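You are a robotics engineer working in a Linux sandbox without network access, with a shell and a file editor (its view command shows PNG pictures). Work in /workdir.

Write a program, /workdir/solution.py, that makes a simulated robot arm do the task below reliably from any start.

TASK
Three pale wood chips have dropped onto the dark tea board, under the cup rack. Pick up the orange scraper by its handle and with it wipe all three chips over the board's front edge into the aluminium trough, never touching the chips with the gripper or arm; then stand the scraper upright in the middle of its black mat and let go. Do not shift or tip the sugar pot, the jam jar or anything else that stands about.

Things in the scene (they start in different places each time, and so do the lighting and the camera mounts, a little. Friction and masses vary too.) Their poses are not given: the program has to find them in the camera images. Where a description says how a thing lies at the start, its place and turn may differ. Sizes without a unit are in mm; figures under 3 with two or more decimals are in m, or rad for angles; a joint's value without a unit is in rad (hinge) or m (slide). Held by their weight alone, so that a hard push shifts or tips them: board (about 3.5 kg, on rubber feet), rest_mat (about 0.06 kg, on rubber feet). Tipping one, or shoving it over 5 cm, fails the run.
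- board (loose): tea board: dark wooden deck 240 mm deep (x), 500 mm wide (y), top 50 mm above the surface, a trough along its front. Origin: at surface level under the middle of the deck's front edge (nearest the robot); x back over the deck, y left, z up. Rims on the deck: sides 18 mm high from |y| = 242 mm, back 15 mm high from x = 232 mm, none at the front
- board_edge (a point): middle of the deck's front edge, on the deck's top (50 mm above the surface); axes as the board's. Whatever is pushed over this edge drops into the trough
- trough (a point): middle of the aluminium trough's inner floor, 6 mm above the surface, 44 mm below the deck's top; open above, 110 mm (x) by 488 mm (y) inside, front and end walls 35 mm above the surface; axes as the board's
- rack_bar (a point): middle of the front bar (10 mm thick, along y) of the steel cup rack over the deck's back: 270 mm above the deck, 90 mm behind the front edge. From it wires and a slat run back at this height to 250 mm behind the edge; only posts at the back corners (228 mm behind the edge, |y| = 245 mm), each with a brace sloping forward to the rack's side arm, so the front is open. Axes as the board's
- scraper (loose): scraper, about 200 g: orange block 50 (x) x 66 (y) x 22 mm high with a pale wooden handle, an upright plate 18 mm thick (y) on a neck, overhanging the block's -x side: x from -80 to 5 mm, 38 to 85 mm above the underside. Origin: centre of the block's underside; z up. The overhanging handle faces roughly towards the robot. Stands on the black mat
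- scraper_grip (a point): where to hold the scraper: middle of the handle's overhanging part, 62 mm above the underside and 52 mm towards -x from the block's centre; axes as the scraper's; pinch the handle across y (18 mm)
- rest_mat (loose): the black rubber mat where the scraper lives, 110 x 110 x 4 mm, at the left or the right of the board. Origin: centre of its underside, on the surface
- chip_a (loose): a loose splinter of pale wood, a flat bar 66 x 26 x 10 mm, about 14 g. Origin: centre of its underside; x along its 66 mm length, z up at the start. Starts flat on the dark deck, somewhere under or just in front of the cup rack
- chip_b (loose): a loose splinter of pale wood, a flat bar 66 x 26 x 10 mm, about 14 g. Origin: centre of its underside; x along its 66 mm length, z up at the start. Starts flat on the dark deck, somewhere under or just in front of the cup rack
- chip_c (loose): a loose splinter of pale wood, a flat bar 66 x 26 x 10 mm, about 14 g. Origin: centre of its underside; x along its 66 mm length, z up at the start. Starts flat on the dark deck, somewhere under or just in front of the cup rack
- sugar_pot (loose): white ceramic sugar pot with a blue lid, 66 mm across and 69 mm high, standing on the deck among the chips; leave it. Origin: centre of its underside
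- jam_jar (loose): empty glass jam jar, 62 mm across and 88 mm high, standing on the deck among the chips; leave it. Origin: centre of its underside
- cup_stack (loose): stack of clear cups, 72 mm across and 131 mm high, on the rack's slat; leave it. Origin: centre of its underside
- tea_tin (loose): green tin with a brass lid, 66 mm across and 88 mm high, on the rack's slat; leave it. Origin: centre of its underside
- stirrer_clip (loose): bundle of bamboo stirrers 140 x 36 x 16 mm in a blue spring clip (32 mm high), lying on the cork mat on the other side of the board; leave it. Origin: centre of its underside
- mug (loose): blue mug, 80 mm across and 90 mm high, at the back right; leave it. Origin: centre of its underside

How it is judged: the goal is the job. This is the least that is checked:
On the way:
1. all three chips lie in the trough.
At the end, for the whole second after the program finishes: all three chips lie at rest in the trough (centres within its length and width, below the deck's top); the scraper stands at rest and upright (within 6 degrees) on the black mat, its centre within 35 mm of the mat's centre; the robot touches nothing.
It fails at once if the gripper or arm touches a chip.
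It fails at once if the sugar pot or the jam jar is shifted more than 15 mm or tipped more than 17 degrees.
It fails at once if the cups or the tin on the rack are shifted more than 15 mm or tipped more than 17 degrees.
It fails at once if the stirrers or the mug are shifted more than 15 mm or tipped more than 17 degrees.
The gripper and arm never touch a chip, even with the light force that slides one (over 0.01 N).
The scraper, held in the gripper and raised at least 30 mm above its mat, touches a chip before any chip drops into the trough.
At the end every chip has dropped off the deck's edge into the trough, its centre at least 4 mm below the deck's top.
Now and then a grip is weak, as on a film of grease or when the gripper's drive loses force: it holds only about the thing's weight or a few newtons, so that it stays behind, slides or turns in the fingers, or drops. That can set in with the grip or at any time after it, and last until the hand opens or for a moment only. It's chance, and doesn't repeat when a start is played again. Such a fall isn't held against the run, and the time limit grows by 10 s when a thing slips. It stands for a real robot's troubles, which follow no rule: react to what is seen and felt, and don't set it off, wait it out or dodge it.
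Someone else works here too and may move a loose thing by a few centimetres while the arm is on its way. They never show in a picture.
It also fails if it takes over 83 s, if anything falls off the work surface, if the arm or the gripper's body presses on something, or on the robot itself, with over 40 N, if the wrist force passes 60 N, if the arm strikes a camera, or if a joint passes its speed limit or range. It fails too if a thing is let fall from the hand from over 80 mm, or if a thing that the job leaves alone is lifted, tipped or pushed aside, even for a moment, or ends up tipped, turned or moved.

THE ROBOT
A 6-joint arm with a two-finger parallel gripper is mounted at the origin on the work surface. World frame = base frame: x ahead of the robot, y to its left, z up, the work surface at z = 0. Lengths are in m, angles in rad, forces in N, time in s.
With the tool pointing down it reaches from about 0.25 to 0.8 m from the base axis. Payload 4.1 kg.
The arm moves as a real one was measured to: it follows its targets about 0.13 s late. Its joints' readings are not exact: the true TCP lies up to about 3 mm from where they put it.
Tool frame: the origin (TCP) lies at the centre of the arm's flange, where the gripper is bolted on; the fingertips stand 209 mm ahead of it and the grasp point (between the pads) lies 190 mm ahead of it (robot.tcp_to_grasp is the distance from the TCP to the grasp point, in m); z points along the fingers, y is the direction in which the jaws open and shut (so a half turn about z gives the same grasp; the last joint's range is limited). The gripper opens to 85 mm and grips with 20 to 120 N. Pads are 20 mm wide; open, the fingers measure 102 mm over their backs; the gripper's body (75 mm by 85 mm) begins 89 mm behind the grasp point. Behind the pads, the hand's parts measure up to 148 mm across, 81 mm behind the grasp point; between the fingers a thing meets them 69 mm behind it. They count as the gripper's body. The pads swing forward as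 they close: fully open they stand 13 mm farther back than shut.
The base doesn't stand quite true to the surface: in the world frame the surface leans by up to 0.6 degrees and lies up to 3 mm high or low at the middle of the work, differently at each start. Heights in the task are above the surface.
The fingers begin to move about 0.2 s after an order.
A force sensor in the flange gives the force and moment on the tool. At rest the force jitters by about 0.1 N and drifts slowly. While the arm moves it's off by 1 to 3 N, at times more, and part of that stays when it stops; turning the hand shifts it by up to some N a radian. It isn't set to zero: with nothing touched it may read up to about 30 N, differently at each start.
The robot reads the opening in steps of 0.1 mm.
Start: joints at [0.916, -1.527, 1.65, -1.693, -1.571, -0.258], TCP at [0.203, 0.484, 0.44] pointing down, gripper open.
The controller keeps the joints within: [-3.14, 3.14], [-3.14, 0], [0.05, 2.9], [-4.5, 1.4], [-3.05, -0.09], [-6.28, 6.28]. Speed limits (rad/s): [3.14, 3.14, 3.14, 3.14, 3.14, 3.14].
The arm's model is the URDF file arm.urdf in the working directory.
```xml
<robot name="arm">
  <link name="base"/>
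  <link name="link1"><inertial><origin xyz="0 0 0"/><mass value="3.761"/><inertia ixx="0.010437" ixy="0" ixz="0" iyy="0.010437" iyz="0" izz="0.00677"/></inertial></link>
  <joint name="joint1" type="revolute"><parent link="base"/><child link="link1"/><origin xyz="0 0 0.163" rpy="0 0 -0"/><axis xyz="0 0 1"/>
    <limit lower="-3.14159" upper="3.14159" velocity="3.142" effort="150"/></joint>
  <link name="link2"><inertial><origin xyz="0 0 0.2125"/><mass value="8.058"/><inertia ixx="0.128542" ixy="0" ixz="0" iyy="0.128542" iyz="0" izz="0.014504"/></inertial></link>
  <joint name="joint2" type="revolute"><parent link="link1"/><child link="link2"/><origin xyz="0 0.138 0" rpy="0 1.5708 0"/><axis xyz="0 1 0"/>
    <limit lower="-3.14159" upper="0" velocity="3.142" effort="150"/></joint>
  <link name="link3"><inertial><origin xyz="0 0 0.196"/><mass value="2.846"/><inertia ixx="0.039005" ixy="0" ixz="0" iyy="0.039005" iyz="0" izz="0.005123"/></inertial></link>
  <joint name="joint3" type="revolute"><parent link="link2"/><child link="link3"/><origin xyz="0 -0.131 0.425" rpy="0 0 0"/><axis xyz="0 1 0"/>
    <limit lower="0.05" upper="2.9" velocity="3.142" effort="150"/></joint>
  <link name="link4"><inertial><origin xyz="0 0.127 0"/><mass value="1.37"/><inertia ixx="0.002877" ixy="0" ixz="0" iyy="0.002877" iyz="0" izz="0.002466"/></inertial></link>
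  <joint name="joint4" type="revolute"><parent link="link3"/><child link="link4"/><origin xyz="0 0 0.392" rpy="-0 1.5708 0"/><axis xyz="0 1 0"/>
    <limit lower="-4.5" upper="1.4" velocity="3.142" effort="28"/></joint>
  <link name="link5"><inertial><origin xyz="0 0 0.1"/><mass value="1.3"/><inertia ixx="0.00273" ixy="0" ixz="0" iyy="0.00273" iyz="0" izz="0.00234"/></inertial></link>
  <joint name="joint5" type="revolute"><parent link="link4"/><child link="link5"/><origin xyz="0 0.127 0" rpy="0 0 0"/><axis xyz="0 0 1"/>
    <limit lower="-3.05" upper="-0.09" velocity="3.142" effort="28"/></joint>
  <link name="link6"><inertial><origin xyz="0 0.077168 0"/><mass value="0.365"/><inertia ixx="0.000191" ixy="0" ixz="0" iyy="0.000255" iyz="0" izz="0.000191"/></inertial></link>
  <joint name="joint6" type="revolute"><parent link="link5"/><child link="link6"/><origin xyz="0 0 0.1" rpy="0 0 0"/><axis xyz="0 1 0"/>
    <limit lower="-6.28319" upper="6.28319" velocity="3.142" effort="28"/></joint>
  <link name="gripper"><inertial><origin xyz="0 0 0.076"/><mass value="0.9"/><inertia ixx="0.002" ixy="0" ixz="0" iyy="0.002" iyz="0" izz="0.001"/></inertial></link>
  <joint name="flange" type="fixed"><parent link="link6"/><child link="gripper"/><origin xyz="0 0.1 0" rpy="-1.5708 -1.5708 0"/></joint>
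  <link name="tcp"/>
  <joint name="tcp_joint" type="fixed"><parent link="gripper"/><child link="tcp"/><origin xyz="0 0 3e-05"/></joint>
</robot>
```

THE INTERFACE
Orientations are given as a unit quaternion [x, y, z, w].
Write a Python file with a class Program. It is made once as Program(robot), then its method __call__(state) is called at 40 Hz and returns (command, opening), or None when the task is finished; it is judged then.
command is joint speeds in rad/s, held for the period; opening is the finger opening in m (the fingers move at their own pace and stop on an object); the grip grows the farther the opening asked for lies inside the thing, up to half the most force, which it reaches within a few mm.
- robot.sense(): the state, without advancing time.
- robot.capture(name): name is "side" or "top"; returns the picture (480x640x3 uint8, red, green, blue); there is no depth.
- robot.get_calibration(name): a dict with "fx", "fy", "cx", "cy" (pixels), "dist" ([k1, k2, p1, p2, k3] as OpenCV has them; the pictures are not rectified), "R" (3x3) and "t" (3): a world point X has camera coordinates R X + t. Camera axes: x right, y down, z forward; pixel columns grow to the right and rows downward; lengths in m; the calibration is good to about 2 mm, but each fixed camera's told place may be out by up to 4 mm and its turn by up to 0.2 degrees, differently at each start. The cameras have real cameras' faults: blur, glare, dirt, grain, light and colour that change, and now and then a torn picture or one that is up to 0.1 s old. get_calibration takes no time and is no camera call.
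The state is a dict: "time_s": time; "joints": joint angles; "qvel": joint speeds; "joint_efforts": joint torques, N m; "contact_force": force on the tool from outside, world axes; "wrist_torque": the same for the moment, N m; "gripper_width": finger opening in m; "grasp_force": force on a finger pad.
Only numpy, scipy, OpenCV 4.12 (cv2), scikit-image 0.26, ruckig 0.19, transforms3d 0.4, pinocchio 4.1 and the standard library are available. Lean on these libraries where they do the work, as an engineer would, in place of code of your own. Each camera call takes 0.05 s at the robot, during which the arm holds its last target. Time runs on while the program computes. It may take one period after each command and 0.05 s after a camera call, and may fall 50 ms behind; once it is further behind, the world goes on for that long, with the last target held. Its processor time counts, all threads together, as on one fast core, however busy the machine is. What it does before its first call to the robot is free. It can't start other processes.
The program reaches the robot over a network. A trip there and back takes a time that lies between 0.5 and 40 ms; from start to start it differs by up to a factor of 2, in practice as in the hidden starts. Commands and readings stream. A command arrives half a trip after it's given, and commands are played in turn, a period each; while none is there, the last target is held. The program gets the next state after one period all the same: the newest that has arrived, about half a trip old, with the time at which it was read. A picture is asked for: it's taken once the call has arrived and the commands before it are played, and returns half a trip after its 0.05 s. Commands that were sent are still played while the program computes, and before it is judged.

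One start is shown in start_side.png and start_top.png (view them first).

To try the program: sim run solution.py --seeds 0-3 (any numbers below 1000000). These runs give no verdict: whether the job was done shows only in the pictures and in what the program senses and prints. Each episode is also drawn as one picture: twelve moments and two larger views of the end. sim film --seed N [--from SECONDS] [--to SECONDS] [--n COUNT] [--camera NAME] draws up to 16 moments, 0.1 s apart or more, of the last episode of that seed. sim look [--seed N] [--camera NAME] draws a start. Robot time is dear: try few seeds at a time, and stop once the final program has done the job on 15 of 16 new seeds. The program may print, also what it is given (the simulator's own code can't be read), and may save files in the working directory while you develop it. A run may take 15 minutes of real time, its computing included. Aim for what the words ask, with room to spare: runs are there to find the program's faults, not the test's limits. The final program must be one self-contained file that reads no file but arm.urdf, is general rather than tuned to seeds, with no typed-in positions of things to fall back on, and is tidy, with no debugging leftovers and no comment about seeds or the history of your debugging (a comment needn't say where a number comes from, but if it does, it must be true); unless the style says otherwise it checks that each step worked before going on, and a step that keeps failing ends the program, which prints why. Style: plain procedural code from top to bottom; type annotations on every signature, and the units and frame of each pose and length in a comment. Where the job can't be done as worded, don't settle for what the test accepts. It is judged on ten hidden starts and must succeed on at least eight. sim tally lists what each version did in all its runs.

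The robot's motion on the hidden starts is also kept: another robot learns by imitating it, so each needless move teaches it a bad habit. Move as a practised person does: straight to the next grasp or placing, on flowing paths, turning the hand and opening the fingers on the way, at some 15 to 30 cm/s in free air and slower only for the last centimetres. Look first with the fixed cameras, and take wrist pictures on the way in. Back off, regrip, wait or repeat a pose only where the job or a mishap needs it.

View /workdir/start_side.png

View /workdir/start_top.png

```bash
cd /workdir; ls -la; sim --help; cat arm.urdf | head -5; nproc; python3 -V
```

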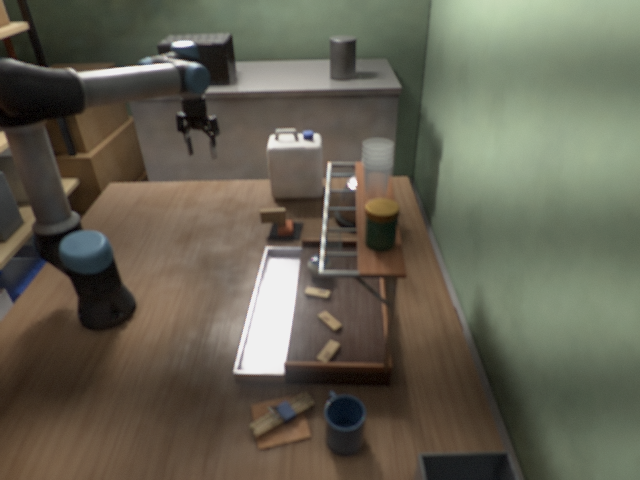

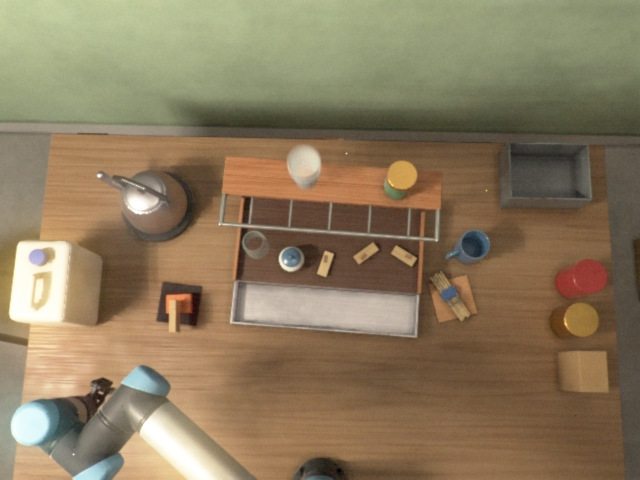

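```text
total 768
drwxr-xr-x  3 agent agent   4096 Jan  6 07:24 .
drwxr-xr-x 23 root  root    4096 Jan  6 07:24 ..
-rw-r--r--  1 agent agent   2852 Jan  1  1970 arm.urdf
drwxr-xr-x  2 agent agent   4096 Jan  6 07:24 pics
-rw-r--r--  1 agent agent 374343 Jan  1  1970 start_side.png
-rw-r--r--  1 agent agent 391246 Jan  1  1970 start_top.png
usage: sim [-h] {run,look,film,tally} ...

positional arguments:
  {run,look,film,tally}

options:
  -h, --help            show this help message and exit
<robot name="arm">
  <link name="base"/>
  <link name="link1"><inertial><origin xyz="0 0 0"/><mass value="3.761"/><inertia ixx="0.010437" ixy="0" ixz="0" iyy="0.010437" iyz="0" izz="0.00677"/></inertial></link>
  <joint name="joint1" type="revolute"><parent link="base"/><child link="link1"/><origin xyz="0 0 0.163" rpy="0 0 -0"/><axis xyz="0 0 1"/>
    <limit lower="-3.14159" upper="3.14159" velocity="3.142" effort="150"/></joint>
4
Python 3.13.15
```

```bash
cd /workdir; for c in run look film tally; do sim $c --help; done; ls pics; sim look --seed 1; sim tally
```

```text
usage: sim run [-h] [--seeds SEEDS] [--film] program

positional arguments:
  program

options:
  -h, --help     show this help message and exit
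  --seeds SEEDS
  --film
usage: sim look [-h] [--seed SEED] [--camera CAMERA]

options:
  -h, --help       show this help message and exit
  --seed SEED
  --camera CAMERA
usage: sim film [-h] [--seed SEED] [--from START] [--to STOP] [--n N]
                [--camera CAMERA]

options:
  -h, --help       show this help message and exit
  --seed SEED
  --from START
  --to STOP
  --n N
  --camera CAMERA
usage: sim tally [-h] [program]

positional arguments:
  program

options:
  -h, --help  show this help message and exit
picture: /workdir/pics/look_1.png
no runs yet
```

View /workdir/pics/look_1.png

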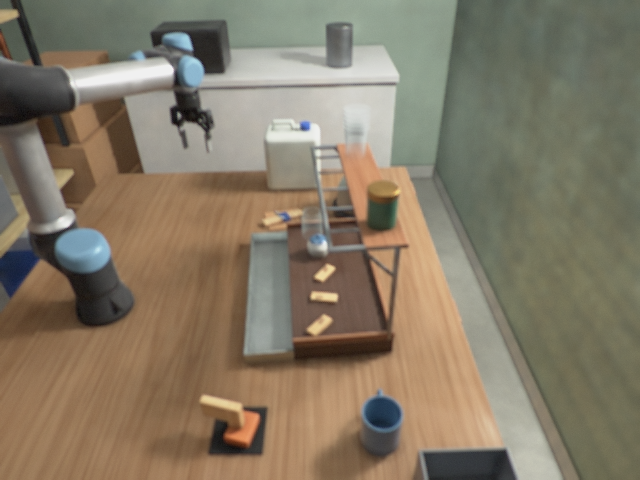

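```bash
cd /workdir; mkdir -p data; cat > probe.py <<'E'
import numpy as np, pickle, time, os
class Program:
    def __init__(s, robot):
        s.r=robot
    def __call__(s, st):
        r=s.r
        d={'st':st,'cal':{n:r.get_calibration(n) for n in('top','side')},'top':[],'side':[]}
        for i in range(3):
            for n in('top','side'): d[n].append(r.capture(n))
        k=len(os.listdir('/workdir/data'))
        import hashlib
        h=hashlib.md5(d['top'][0].tobytes()).hexdigest()[:6]
        pickle.dump(d,open(f'/workdir/data/p_{h}.pkl','wb'))
        print(h,st, r.tcp_to_grasp, d['cal'], [a for a in dir(r) if a[0]!='_'])
        return None
E
time sim run probe.py --seeds 0-1; ls data
```

```text
seed 0: ran (1.74 s)
  peaks (forces smoothed over 0.04 s; joint_speed as a share of its limit): {'wrist_N': 0.02, 'joint_speed': 0.0}
  printed:
    9c3950 {'time_s': 0.0, 'joints': array([ 0.9159  , -1.527096,  1.649604, -1.6932  , -1.5708  , -0.258108]), 'qvel': array([ 1.39162506e-04, -1.93782570e-04, -3.73822466e-04, -5.55303452e-04,
           -4.27574004e-04,  3.27840424e-05]), 'joint_efforts': array([ 1.19899175e-03, -2.48443836e+01, -2.29410620e+01, -2.53926493e+00,
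           -1.76535987e-02,  1.19316096e-02]), 'contact_force': array([  7.28993317,  13.96710363, -23.39208157]), 'wrist_torque': array([ 0.33947221, -0.42594115, -0.14710049]), 'grasp_force': 0.0, 'gripper_width': 0.08542799999999999} 0.1897 {'top': {'fx': 605.0666666666666, 'fy': 605.0666666666666, 'cx': 336.3, 'cy': 253.76666666666665, 'dist': array([-0.0024,  0.    ,  0.    ,  0.    ,  0.    ]), 'R': array([[-0.01998774, -0.9997712 , -0.00761792],
           [-0.97830876,  0.02112885, -0.2060717 ],
           [ 0.20618551,  0.00333377, -0.97850724]]), 't': array([-0.01136162,  0.62406725,  1.56629128])}, 'side': {'fx': 463.1133333333333, 'fy': 462.9133333333333, 'cx': 319.70666666666665, 'cy': 245.05999999999997, 'dist': array([-7.390e-03, -5.318e-02, -5.800e-04,  2.000e-05,  3.621e-02]), 'R': array([[ 9.99950108e-01,  5.09972255e-03,  8.58920711e-03],
           [ 9.95615346e-03, -5.78576306e-01, -8.15567492e-01],
           [ 8.10343792e-04,  8.15612317e-01, -5.78598213e-01]]), 't': array([-0.59990194,  0.14530209,  1.27330561])}} ['MotionError', 'capture', 'get_calibration', 'sense', 'tcp_to_grasp']
seed 1: ran (1.78 s)
  peaks (forces smoothed over 0.04 s; joint_speed as a share of its limit): {'wrist_N': 0.02, 'joint_speed': 0.0}
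  printed:
    57a2c8 {'time_s': 0.0, 'joints': array([ 0.9159  , -1.527096,  1.649604, -1.6932  , -1.5708  , -0.258096]), 'qvel': array([-2.06861740e-04, -1.27435812e-05, -7.01749604e-04,  3.05556389e-04,
            2.48022632e-04,  7.60575903e-04]), 'joint_efforts': array([-2.16157238e-01, -2.44824782e+01, -2.29669967e+01, -2.55172595e+00,
            1.11736388e-02,  2.78330545e-02]), 'contact_force': array([  2.06773604, -13.34672433,  -6.03281385]), 'wrist_torque': array([-0.13322871,  0.06158775, -0.16148992]), 'grasp_force': 0.0, 'gripper_width': 0.08542799999999999} 0.1897 {'top': {'fx': 605.0666666666666, 'fy': 605.0666666666666, 'cx': 336.3, 'cy': 253.76666666666665, 'dist': array([-0.0024,  0.    ,  0.    ,  0.    ,  0.    ]), 'R': array([[-3.58158524e-02, -9.99331404e-01, -7.34641618e-03],
           [-9.78341903e-01,  3.65613600e-02, -2.03740983e-01],
           [ 2.03873357e-01, -1.09850186e-04, -9.78997264e-01]]), 't': array([0.01283629, 0.62314849, 1.58990482])}, 'side': {'fx': 463.1133333333333, 'fy': 462.9133333333333, 'cx': 319.70666666666665, 'cy': 245.05999999999997, 'dist': array([-7.390e-03, -5.318e-02, -5.800e-04,  2.000e-05,  3.621e-02]), 'R': array([[ 0.99942303, -0.01488636, -0.03052877],
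           [-0.03340558, -0.59326   , -0.8043175 ],
           [-0.00613813,  0.80487327, -0.59341499]]), 't': array([-0.59075618,  0.17320337,  1.27415749])}} ['MotionError', 'capture', 'get_calibration', 'sense', 'tcp_to_grasp']
2 run
p_57a2c8.pkl
p_9c3950.pkl

real	0m23.220s
user	0m0.076s
sys	0m0.037s
```

```bash
cd /workdir; mv data/p_9c3950.pkl data/s0.pkl; mv data/p_57a2c8.pkl data/s1.pkl; sed -i 's/print(h,st.*/print("H",h)/' probe.py; sim run probe.py --seeds 2-23 > log.txt; python3 - <<'E'
import re,os
t=open('log.txt').read()
for s,h in re.findall(r'seed (\d+):.*?H (\w+)',t,re.S): os.rename(f'data/p_{h}.pkl',f'data/s{s}.pkl')
import pickle,cv2,numpy as np
for cam in('top','side'):
  for b in range(2):
    ims=[]
    for s in range(12*b,12*b+12):
        d=pickle.load(open(f'data/s{s}.pkl','rb'))
        im=d[cam][0][:,:,::-1]
        im=im[120:380,120:540].copy() if cam=='top' else im[120:480,150:470].copy()
        cv2.putText(im,str(s),(5,20),0,.7,(0,0,255),2); ims.append(im)
    n=3 if cam=='top' else 4
    m=np.vstack([np.hstack(ims[i:i+n]) for i in range(0,12,n)])
    cv2.imwrite(f'pics/m_{cam}{b}.png',cv2.resize(m,None,fx=1.3,fy=1.3,interpolation=cv2.INTER_CUBIC))
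E
```

View /workdir/pics/m_top0.png

View /workdir/pics/m_top1.png

View /workdir/pics/m_side0.png

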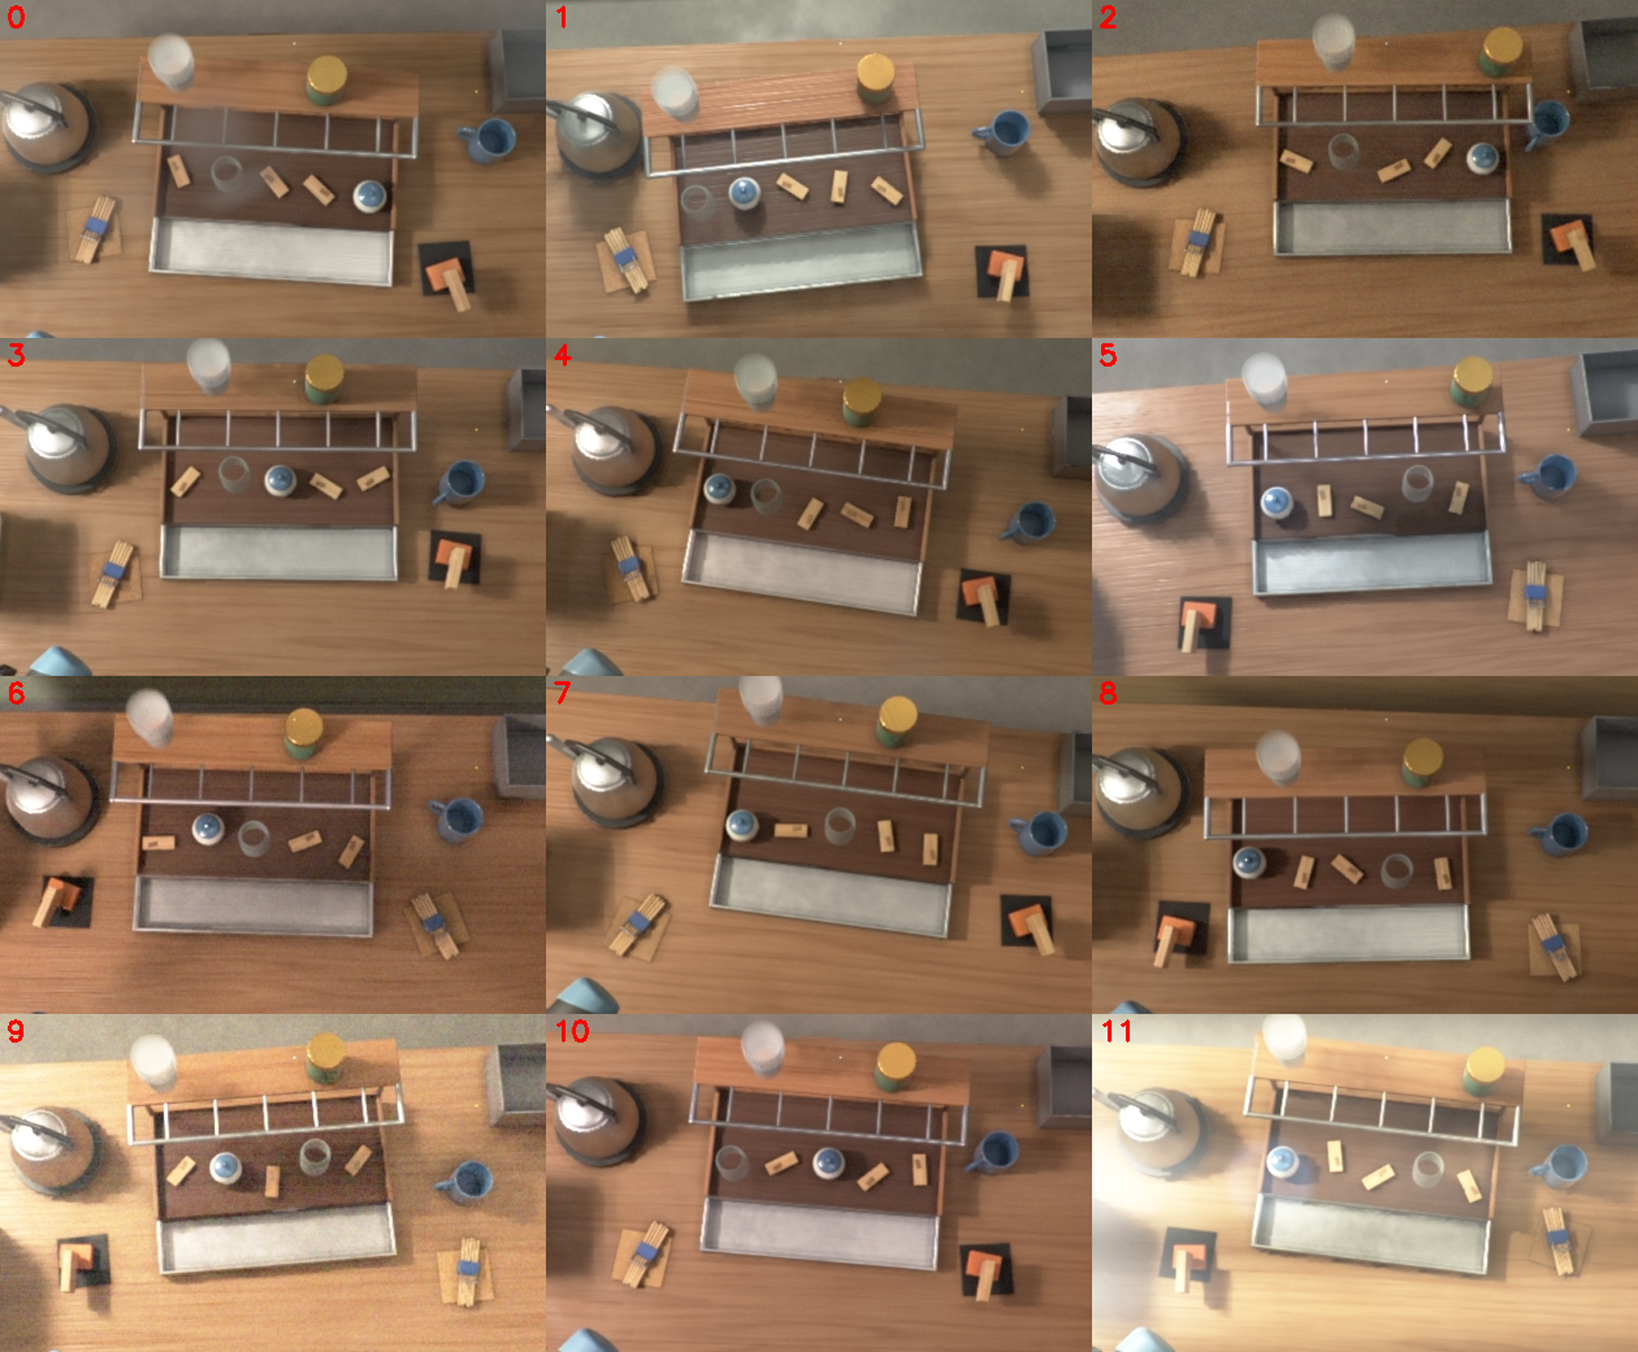

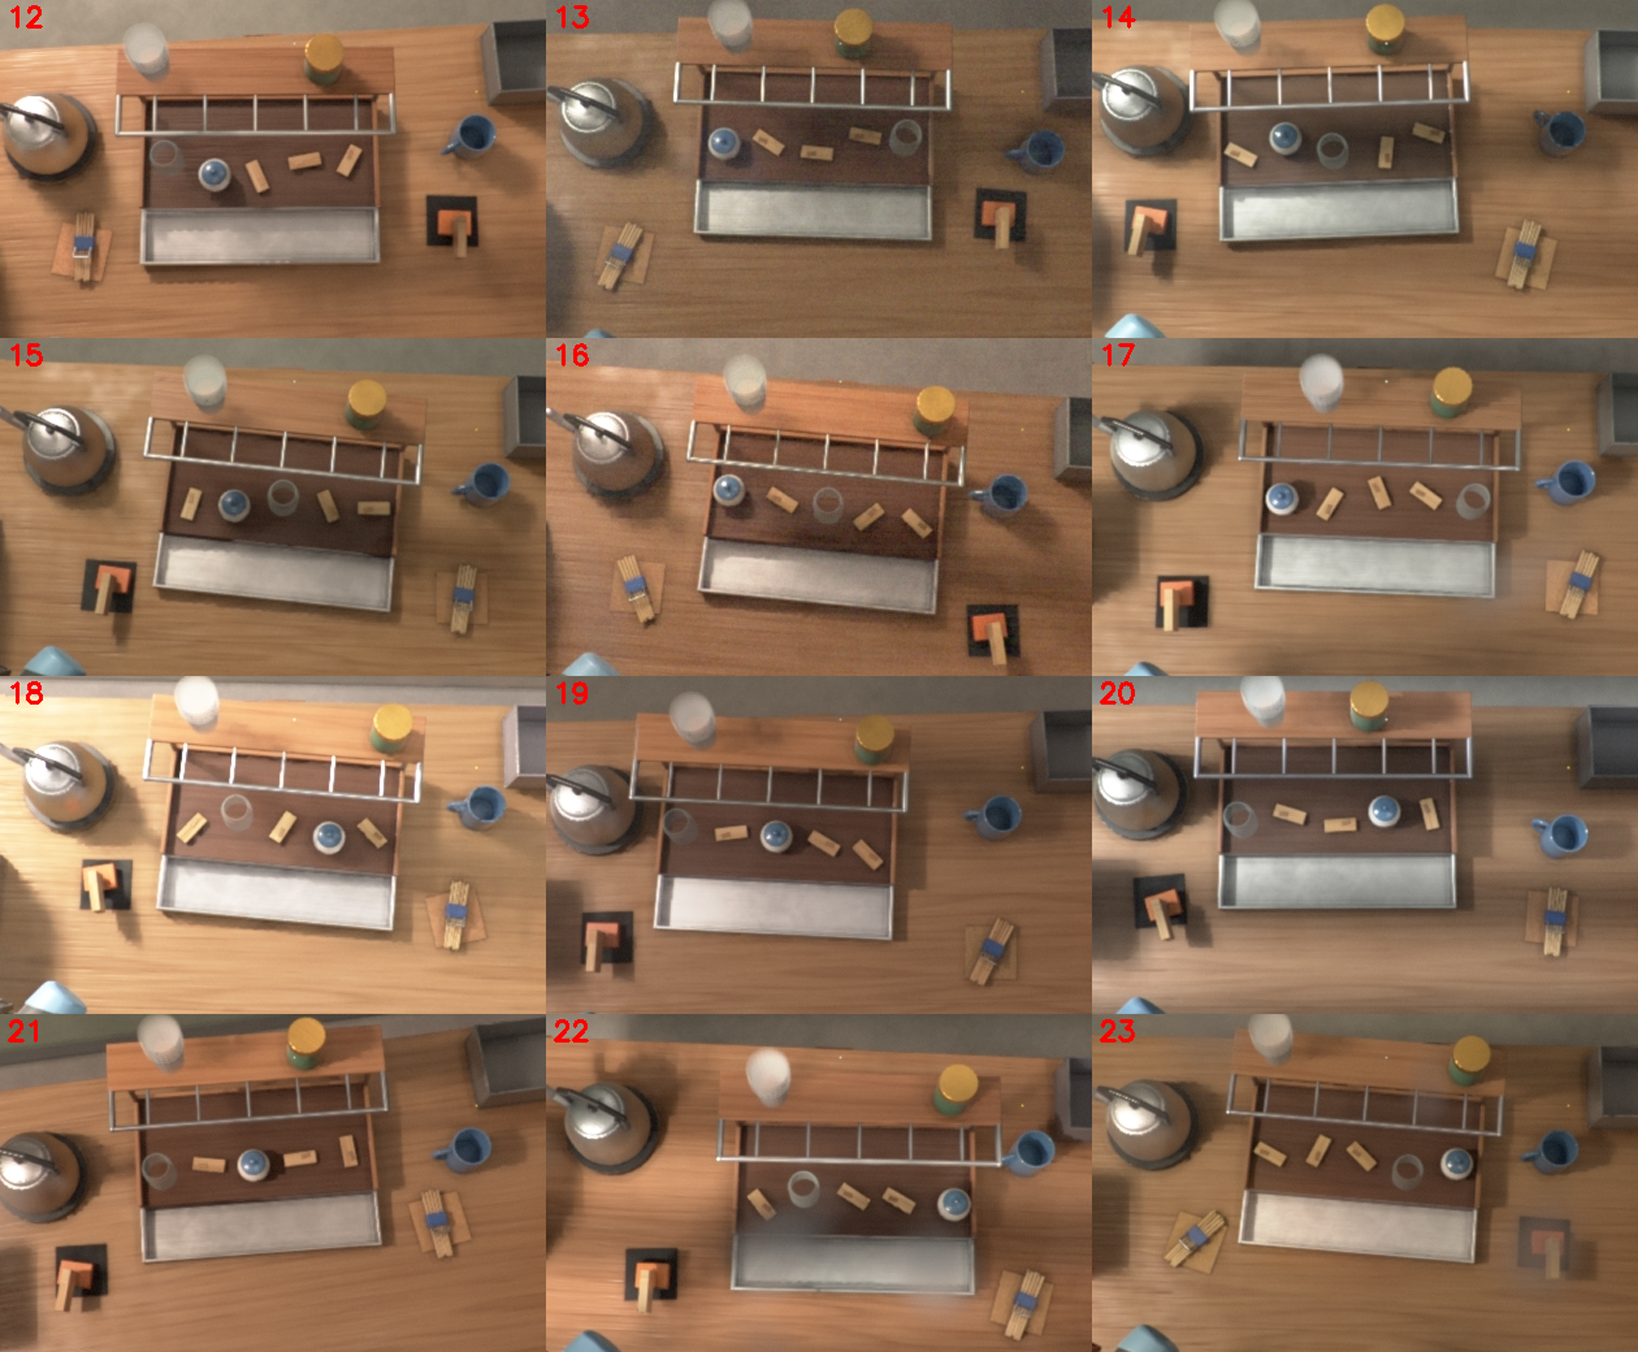

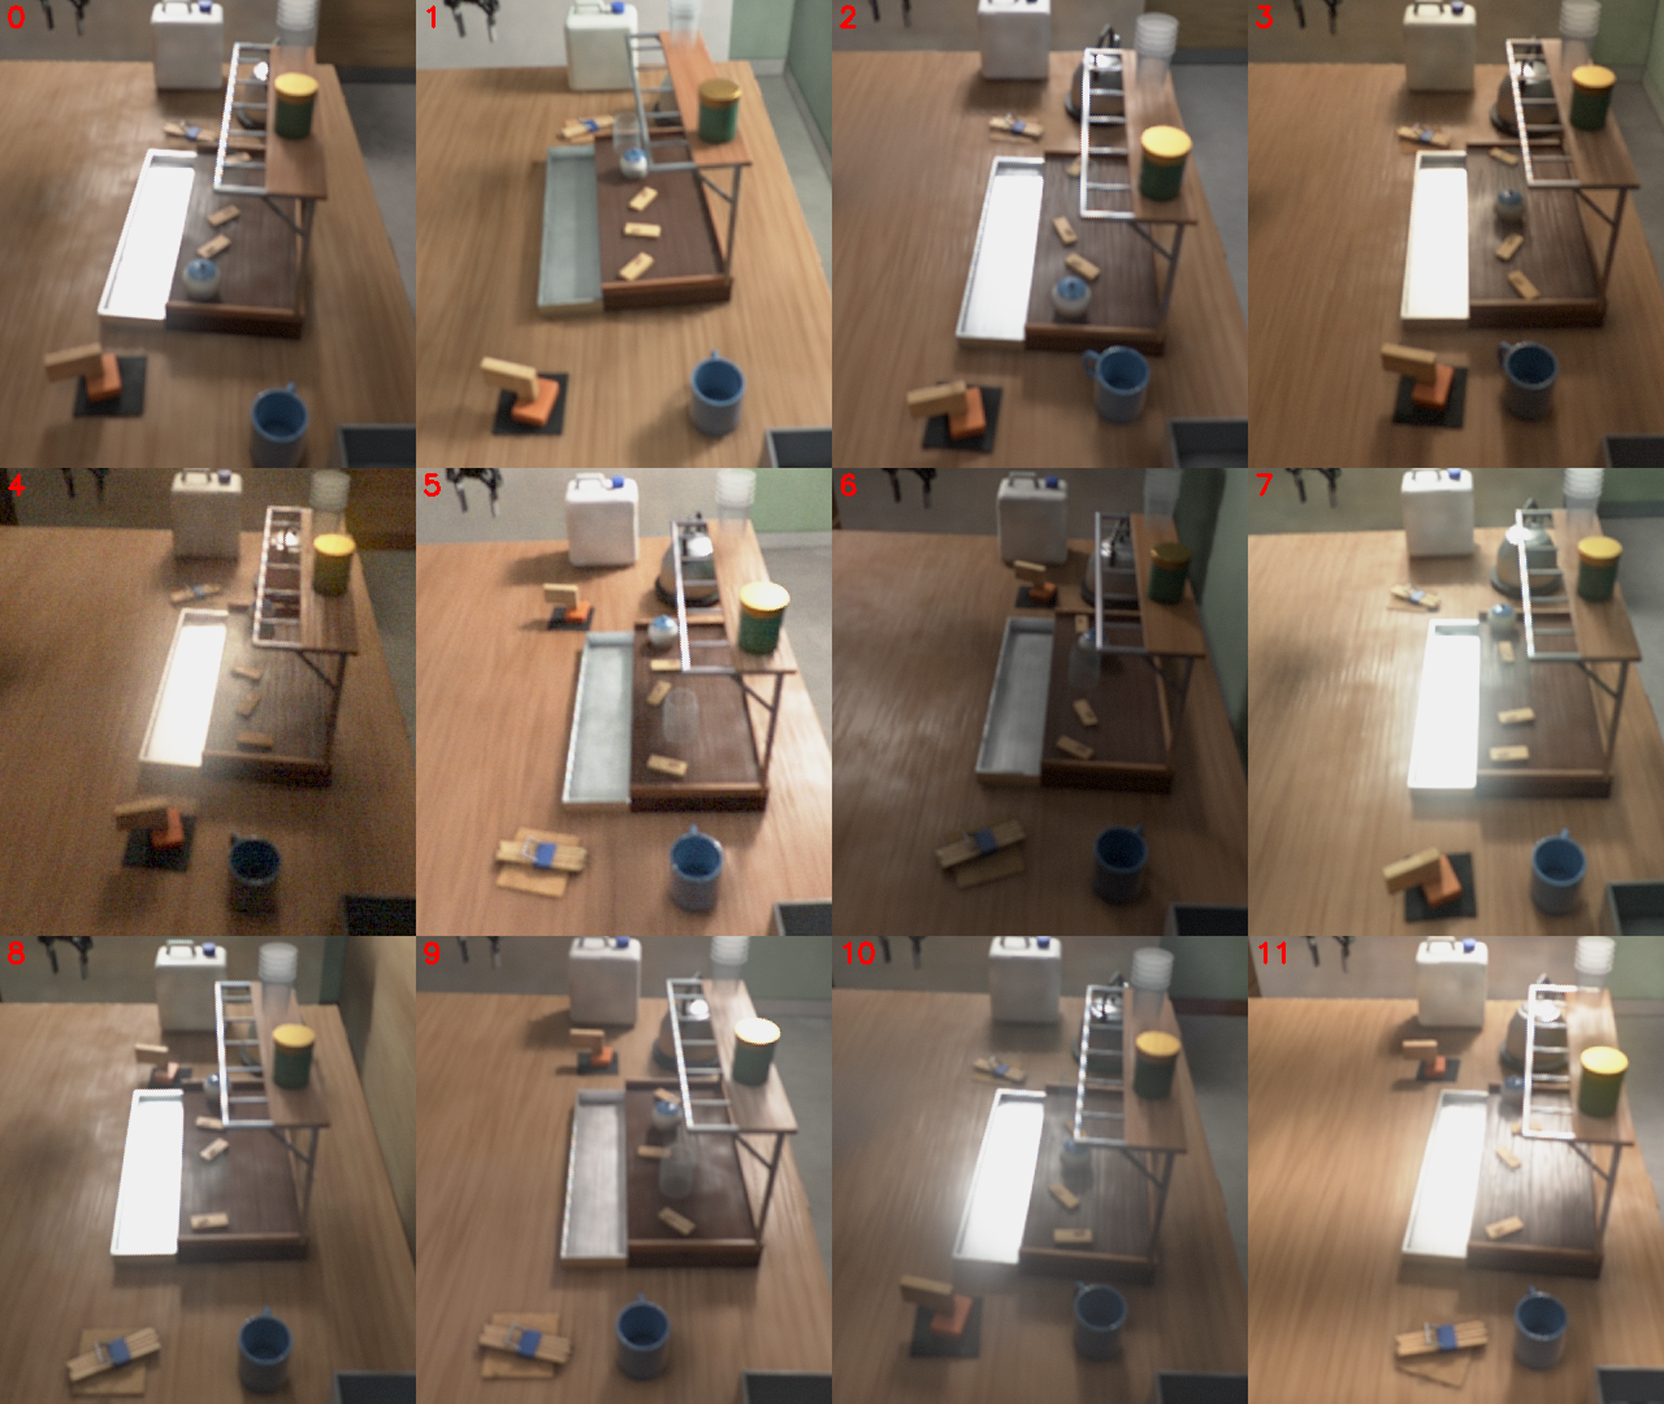

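```bash
cd /workdir; cat > t0.py <<'E'
import pickle,cv2,numpy as np
def proj(c,P):
    X=P@c['R'].T+c['t']; x=X[...,0]/X[...,2]; y=X[...,1]/X[...,2]; r=x*x+y*y;k=c['dist']
    f=1+k[0]*r+k[1]*r*r+k[4]*r**3
    return np.stack([c['fx']*x*f+c['cx'],c['fy']*y*f+c['cy']],-1)
out=[]
for s in (1,3,9,23):
    d=pickle.load(open(f'data/s{s}.pkl','rb')); c=d['cal']['top']; print(-c['R'].T@c['t'], -d['cal']['side']['R'].T@d['cal']['side']['t'])
    im=np.mean(d['top'],0).astype(np.uint8)
    xs=np.arange(.85,.38,-.0007); ys=np.arange(.5,-.5,-.0007)
    X,Y=np.meshgrid(xs,ys,indexing='ij'); uv=proj(c,np.stack([X,Y,X*0+.05],-1)).astype(np.float32)
    o=cv2.remap(im[:,:,::-1],uv,None,cv2.INTER_CUBIC)
    for x in np.arange(.4,.85,.05): r=int((.85-x)/.0007); cv2.putText(o,f'-{x:.2f}',(0,r+4),0,.5,(0,255,0),1)
    out.append(o)
cv2.imwrite('pics/o.png',np.vstack(out[:2]));cv2.imwrite('pics/o2.png',np.vstack(out[2:]))
E
python3 t0.py
```

View /workdir/pics/o.png

View /workdir/pics/o2.png

```text
[ 0.28597279 -0.00978079  1.68356765] [ 0.60402224 -0.93157488  0.8773796 ]
[ 0.27826785 -0.01455957  1.68018639] [ 0.56829876 -0.9271309   0.85753904]
[ 0.29143092 -0.00584227  1.68611332] [ 0.61669743 -0.92753421  0.88861402]
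[0.28809308 0.00351728 1.69520239] [ 0.57881449 -0.94502986  0.89956384]
```

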